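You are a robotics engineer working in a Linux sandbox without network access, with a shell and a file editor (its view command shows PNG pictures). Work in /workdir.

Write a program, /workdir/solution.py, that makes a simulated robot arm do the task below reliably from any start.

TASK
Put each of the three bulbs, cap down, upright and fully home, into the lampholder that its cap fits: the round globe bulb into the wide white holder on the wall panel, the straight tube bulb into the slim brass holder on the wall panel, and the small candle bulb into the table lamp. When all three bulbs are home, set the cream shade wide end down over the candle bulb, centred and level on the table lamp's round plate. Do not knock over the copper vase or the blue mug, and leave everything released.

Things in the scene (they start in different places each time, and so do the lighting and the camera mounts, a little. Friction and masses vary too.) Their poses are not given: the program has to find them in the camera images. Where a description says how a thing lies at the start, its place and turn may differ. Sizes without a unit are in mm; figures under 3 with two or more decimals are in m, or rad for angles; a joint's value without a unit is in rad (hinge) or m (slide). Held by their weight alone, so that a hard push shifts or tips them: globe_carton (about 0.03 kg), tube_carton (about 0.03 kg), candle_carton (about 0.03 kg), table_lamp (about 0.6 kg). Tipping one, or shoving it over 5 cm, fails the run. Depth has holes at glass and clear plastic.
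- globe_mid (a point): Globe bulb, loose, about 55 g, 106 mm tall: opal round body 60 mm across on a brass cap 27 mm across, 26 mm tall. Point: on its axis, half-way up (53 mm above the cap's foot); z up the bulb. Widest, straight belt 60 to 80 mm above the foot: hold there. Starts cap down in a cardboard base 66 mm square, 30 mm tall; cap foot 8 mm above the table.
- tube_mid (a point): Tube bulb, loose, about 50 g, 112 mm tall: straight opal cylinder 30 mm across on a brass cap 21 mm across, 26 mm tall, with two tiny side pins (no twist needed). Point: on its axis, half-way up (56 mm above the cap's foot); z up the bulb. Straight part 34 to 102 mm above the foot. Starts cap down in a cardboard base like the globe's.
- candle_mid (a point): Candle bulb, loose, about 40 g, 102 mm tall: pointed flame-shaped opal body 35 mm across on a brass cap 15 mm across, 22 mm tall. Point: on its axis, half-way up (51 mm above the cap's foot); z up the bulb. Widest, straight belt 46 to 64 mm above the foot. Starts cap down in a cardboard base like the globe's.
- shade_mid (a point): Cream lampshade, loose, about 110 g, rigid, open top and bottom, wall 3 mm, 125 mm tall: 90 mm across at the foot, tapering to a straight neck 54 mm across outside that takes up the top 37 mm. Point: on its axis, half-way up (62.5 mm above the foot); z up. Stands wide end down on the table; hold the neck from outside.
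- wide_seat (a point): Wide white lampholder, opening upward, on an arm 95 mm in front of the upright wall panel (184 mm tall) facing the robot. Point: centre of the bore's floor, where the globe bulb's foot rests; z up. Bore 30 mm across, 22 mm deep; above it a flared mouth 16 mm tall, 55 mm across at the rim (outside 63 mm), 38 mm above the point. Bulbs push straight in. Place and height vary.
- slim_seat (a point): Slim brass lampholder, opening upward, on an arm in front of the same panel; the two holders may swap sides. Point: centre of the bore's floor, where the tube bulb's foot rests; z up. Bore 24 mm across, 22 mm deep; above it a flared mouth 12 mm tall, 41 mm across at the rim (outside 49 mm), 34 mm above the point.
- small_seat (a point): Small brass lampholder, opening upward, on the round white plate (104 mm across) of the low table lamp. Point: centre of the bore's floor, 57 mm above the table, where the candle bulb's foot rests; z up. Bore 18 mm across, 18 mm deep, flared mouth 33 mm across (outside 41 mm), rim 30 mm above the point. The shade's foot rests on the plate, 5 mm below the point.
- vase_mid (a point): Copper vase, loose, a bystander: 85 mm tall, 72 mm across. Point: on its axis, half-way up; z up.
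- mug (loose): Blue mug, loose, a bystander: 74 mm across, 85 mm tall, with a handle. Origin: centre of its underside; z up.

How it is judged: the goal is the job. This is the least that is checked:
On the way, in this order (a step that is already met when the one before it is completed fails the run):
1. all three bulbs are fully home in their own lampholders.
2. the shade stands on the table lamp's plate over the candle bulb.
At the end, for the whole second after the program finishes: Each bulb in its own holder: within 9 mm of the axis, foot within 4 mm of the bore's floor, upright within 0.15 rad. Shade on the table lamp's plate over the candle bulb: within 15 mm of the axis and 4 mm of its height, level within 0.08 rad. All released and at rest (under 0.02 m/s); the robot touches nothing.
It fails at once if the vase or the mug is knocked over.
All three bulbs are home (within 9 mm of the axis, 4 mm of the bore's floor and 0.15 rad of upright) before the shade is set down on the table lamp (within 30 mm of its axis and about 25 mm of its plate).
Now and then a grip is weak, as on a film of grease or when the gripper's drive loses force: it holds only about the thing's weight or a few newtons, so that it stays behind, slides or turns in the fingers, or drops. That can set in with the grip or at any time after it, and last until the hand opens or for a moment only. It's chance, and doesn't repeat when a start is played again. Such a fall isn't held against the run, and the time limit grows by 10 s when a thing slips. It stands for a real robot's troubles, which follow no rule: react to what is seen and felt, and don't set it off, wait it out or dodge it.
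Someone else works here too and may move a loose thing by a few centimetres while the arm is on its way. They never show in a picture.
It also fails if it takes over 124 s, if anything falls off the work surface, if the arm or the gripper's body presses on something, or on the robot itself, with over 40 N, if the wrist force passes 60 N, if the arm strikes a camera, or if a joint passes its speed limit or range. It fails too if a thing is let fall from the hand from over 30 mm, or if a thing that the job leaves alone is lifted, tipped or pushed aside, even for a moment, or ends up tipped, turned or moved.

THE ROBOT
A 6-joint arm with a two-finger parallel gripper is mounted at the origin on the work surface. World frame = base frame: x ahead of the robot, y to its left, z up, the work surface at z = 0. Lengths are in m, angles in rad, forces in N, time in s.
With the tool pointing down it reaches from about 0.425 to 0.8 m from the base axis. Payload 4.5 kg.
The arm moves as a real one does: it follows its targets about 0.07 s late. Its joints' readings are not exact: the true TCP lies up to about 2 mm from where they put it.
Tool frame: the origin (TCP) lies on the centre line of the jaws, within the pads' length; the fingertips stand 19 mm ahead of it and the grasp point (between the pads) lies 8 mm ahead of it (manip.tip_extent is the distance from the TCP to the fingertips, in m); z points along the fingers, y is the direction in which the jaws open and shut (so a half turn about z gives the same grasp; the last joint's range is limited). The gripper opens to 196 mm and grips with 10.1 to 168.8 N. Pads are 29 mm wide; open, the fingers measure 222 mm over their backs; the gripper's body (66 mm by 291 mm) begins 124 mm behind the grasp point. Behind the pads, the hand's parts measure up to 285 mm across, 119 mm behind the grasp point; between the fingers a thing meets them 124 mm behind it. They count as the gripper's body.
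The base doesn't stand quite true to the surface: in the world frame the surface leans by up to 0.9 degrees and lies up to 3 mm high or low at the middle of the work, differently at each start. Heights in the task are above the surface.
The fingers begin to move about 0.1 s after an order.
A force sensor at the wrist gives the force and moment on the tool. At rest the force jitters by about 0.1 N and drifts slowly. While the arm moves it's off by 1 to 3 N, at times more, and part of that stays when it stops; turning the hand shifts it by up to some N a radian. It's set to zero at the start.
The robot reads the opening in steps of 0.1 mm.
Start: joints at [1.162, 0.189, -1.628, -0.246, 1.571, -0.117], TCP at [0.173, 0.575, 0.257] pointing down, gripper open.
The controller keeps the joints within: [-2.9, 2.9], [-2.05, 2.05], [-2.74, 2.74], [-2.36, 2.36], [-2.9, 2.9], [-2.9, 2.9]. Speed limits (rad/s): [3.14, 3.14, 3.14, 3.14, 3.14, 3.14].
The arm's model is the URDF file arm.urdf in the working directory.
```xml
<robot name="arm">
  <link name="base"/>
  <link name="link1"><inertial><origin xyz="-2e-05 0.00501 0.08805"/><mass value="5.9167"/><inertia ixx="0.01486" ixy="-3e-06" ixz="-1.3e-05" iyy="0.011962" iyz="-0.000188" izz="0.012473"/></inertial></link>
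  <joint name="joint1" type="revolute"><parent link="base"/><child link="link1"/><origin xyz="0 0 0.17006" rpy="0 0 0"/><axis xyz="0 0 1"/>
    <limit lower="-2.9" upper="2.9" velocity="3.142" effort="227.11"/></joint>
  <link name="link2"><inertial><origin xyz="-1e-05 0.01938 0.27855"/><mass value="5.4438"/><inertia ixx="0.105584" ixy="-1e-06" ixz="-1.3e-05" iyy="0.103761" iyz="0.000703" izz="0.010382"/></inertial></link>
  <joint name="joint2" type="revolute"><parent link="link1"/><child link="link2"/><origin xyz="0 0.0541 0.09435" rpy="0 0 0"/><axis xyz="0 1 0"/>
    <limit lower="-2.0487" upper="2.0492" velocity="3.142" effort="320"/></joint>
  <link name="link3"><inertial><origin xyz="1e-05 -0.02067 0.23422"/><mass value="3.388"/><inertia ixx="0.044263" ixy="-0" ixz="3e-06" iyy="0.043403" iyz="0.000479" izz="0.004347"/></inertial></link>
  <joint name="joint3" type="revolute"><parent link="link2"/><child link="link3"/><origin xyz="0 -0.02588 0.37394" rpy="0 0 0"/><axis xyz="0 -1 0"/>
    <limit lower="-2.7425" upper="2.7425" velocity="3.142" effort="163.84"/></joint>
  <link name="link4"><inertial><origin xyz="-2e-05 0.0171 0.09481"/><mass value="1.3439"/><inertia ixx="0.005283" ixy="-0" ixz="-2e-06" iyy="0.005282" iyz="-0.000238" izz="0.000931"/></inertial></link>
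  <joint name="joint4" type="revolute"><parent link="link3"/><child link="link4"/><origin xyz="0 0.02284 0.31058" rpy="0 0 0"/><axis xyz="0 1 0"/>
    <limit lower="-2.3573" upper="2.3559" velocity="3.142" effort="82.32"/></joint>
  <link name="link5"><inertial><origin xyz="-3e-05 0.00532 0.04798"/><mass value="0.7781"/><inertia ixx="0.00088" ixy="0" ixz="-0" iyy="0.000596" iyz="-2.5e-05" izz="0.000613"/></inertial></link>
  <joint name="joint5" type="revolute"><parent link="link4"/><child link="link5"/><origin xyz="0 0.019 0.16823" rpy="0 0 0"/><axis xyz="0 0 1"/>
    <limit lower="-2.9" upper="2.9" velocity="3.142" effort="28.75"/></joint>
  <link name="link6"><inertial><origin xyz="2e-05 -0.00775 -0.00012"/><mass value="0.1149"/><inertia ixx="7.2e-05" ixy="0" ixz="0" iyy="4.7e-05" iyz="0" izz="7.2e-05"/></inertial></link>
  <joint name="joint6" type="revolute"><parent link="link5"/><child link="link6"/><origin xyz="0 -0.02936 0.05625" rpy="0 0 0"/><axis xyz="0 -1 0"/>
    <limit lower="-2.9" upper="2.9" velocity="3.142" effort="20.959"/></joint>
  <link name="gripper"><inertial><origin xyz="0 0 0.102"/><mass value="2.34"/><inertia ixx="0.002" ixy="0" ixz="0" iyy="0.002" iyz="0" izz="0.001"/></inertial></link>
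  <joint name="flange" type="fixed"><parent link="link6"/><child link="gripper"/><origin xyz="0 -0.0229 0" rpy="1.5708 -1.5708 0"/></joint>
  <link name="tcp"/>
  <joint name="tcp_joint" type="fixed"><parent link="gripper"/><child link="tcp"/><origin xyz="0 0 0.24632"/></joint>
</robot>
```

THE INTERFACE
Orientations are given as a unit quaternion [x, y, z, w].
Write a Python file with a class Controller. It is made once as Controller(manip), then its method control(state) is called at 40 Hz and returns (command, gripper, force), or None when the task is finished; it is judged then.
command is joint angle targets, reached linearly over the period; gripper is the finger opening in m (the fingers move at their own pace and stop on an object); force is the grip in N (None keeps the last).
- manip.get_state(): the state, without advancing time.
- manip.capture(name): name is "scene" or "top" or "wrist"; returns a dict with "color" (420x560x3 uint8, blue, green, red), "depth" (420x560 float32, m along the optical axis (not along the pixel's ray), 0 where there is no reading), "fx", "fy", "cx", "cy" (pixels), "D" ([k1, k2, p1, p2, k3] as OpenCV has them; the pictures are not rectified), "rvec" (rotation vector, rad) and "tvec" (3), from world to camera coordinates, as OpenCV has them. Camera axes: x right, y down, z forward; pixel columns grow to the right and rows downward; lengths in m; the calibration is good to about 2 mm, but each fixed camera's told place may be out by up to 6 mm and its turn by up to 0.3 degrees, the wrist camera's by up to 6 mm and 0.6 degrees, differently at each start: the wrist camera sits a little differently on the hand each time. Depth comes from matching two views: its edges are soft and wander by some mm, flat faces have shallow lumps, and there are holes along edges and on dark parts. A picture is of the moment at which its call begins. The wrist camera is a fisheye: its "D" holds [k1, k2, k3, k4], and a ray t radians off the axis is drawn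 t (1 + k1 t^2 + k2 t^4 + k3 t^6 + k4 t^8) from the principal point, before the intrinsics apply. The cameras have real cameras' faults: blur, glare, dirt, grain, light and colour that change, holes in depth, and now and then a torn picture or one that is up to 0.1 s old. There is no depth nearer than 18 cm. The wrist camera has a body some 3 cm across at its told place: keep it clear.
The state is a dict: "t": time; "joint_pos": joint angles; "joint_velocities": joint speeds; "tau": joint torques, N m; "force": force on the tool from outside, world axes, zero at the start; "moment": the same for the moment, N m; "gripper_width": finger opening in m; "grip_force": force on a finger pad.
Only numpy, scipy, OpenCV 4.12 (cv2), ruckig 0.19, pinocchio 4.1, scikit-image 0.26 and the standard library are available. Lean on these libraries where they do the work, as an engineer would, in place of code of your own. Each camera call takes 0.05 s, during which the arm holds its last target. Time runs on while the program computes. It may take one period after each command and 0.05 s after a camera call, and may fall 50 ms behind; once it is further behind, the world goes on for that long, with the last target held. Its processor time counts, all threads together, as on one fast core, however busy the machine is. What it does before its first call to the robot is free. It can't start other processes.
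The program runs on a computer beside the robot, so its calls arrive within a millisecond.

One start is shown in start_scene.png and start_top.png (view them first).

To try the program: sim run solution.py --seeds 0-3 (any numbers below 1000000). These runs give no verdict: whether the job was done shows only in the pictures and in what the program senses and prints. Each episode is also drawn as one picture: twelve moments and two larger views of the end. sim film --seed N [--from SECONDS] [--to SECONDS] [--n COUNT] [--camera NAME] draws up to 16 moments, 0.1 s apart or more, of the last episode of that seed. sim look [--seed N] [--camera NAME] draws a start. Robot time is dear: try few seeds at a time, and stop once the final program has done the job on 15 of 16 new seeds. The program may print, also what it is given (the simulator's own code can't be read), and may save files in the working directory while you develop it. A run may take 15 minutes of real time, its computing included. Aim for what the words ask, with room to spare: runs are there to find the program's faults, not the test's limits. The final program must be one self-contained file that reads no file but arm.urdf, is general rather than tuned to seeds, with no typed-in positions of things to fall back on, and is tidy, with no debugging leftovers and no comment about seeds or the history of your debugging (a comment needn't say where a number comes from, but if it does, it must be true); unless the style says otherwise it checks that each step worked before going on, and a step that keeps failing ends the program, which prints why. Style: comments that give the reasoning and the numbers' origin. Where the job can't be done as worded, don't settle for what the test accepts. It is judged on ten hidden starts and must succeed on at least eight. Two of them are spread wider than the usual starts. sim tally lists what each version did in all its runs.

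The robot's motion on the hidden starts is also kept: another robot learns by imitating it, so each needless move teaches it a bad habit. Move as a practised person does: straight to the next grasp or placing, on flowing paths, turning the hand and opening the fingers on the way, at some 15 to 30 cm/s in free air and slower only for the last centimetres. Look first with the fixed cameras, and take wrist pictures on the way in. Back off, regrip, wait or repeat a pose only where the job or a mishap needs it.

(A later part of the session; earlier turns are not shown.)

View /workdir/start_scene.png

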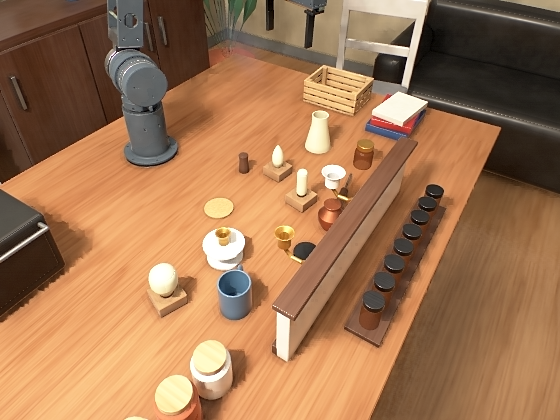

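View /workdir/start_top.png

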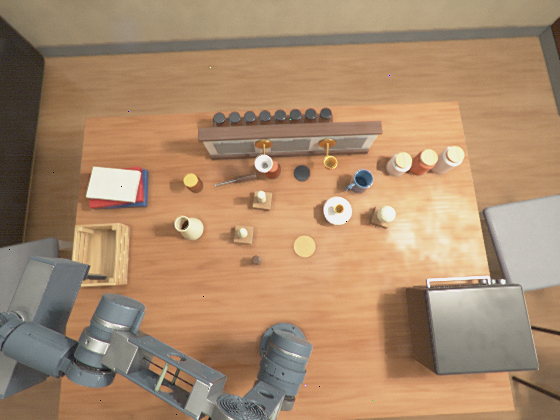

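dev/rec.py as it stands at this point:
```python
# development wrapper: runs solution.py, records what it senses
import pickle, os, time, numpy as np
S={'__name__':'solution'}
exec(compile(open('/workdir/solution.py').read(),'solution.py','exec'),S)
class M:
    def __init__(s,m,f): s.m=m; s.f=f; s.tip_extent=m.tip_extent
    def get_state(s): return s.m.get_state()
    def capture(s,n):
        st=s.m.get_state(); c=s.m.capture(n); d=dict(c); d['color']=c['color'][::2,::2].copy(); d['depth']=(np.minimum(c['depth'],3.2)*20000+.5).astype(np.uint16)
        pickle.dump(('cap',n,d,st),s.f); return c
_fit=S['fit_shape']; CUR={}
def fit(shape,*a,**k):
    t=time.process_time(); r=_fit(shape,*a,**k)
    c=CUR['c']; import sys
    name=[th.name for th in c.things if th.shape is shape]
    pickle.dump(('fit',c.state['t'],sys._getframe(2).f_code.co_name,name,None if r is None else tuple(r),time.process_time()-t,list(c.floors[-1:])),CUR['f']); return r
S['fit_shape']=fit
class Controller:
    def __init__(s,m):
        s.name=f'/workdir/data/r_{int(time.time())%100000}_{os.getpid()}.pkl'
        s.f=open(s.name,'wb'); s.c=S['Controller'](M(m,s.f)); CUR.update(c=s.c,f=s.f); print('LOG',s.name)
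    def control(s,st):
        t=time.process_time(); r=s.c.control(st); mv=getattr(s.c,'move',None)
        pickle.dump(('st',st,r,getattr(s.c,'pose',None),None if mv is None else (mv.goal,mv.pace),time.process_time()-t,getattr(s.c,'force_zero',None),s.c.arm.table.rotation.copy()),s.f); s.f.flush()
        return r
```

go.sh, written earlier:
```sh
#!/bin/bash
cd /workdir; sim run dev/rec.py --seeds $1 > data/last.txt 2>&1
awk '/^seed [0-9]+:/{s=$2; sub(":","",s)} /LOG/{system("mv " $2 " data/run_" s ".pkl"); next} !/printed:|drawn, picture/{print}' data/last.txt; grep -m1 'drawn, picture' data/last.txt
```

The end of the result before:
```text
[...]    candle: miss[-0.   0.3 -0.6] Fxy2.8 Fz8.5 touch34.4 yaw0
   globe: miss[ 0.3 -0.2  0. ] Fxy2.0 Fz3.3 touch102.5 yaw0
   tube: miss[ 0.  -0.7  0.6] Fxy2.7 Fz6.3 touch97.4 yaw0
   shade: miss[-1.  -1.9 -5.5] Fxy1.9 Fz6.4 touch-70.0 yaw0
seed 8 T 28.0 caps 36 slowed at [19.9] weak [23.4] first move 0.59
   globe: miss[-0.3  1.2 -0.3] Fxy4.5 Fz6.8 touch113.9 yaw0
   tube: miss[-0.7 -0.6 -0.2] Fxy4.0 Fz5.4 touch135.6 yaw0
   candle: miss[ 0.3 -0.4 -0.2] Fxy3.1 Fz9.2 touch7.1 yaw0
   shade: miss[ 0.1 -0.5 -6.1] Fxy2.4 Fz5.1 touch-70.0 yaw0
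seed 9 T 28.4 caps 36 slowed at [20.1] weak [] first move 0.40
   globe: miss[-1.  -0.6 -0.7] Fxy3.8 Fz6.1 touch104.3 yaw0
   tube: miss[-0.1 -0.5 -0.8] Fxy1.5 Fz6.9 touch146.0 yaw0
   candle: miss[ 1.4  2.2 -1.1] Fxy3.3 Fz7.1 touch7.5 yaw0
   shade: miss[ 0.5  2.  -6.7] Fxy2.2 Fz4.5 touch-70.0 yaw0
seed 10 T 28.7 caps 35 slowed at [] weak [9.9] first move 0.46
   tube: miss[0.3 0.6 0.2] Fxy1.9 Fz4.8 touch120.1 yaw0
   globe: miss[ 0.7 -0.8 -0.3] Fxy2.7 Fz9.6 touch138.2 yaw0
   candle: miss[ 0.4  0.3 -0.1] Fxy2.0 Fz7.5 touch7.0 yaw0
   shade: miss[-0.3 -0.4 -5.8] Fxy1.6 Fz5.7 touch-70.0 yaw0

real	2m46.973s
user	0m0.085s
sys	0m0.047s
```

```bash
cd /workdir; cat > dev/inj.py <<'E'
# development only: makes the hand lose a thing part-way through a carry
exec(open('/workdir/dev/rec.py').read())
import json
CFG=json.load(open('/workdir/dev/inj.json'))
Base=Controller
class Controller(Base):
    until=None
    def control(s,st):
        r=super().control(st); c=s.c
        if r is None: return r
        if s.until is None and c.held and c.carried.name.startswith(CFG['thing']) and np.linalg.norm(c.pose[:2]-c.taken[0][:2])>CFG['dist']:
            s.until=st['t']+CFG.get('dur',.3); s.w=st['gripper_width']+.012; print('INJECT',st['t'],c.pose.round(3))
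        if s.until and st['t']<s.until: return r[0],s.w,r[2]
        return r
E
sed -i 's#sim run dev/rec.py#sim run dev/${2:-rec}.py#' dev/go.sh
echo '{"thing":"tube","dist":0.07}' > dev/inj.json; time dev/go.sh 10 inj
```

```text
seed 10: ran (31.8 s, 0.62 s of it while the program computed)
  peaks (forces smoothed over 0.04 s; joint_speed as a share of its limit): {'wrist_N': 7.94, 'joint_speed': 0.65}
    INJECT 4.975 [0.539 0.14  0.245 0.852 0.   ]
    5.6 s, tube bulb: it has slipped out of the fingers
    12.2 s, tube bulb: it is nowhere to be seen
    28.8 s, tube bulb: the fingers closed to 5 mm
    29.6 s, tube bulb: there is no room for the hand, or no way there
    30.0 s, tube bulb: there is no room for the hand, or no way there
    30.4 s, tube bulb: there is no room for the hand, or no way there
    Stopped: the tube bulb was not in place after 6 tries (there is no room for the hand, or no way there)
1 run
seed 10 drawn, picture: /workdir/pics/film_20_10.png

real	2m37.748s
user	0m0.077s
sys	0m0.034s
```

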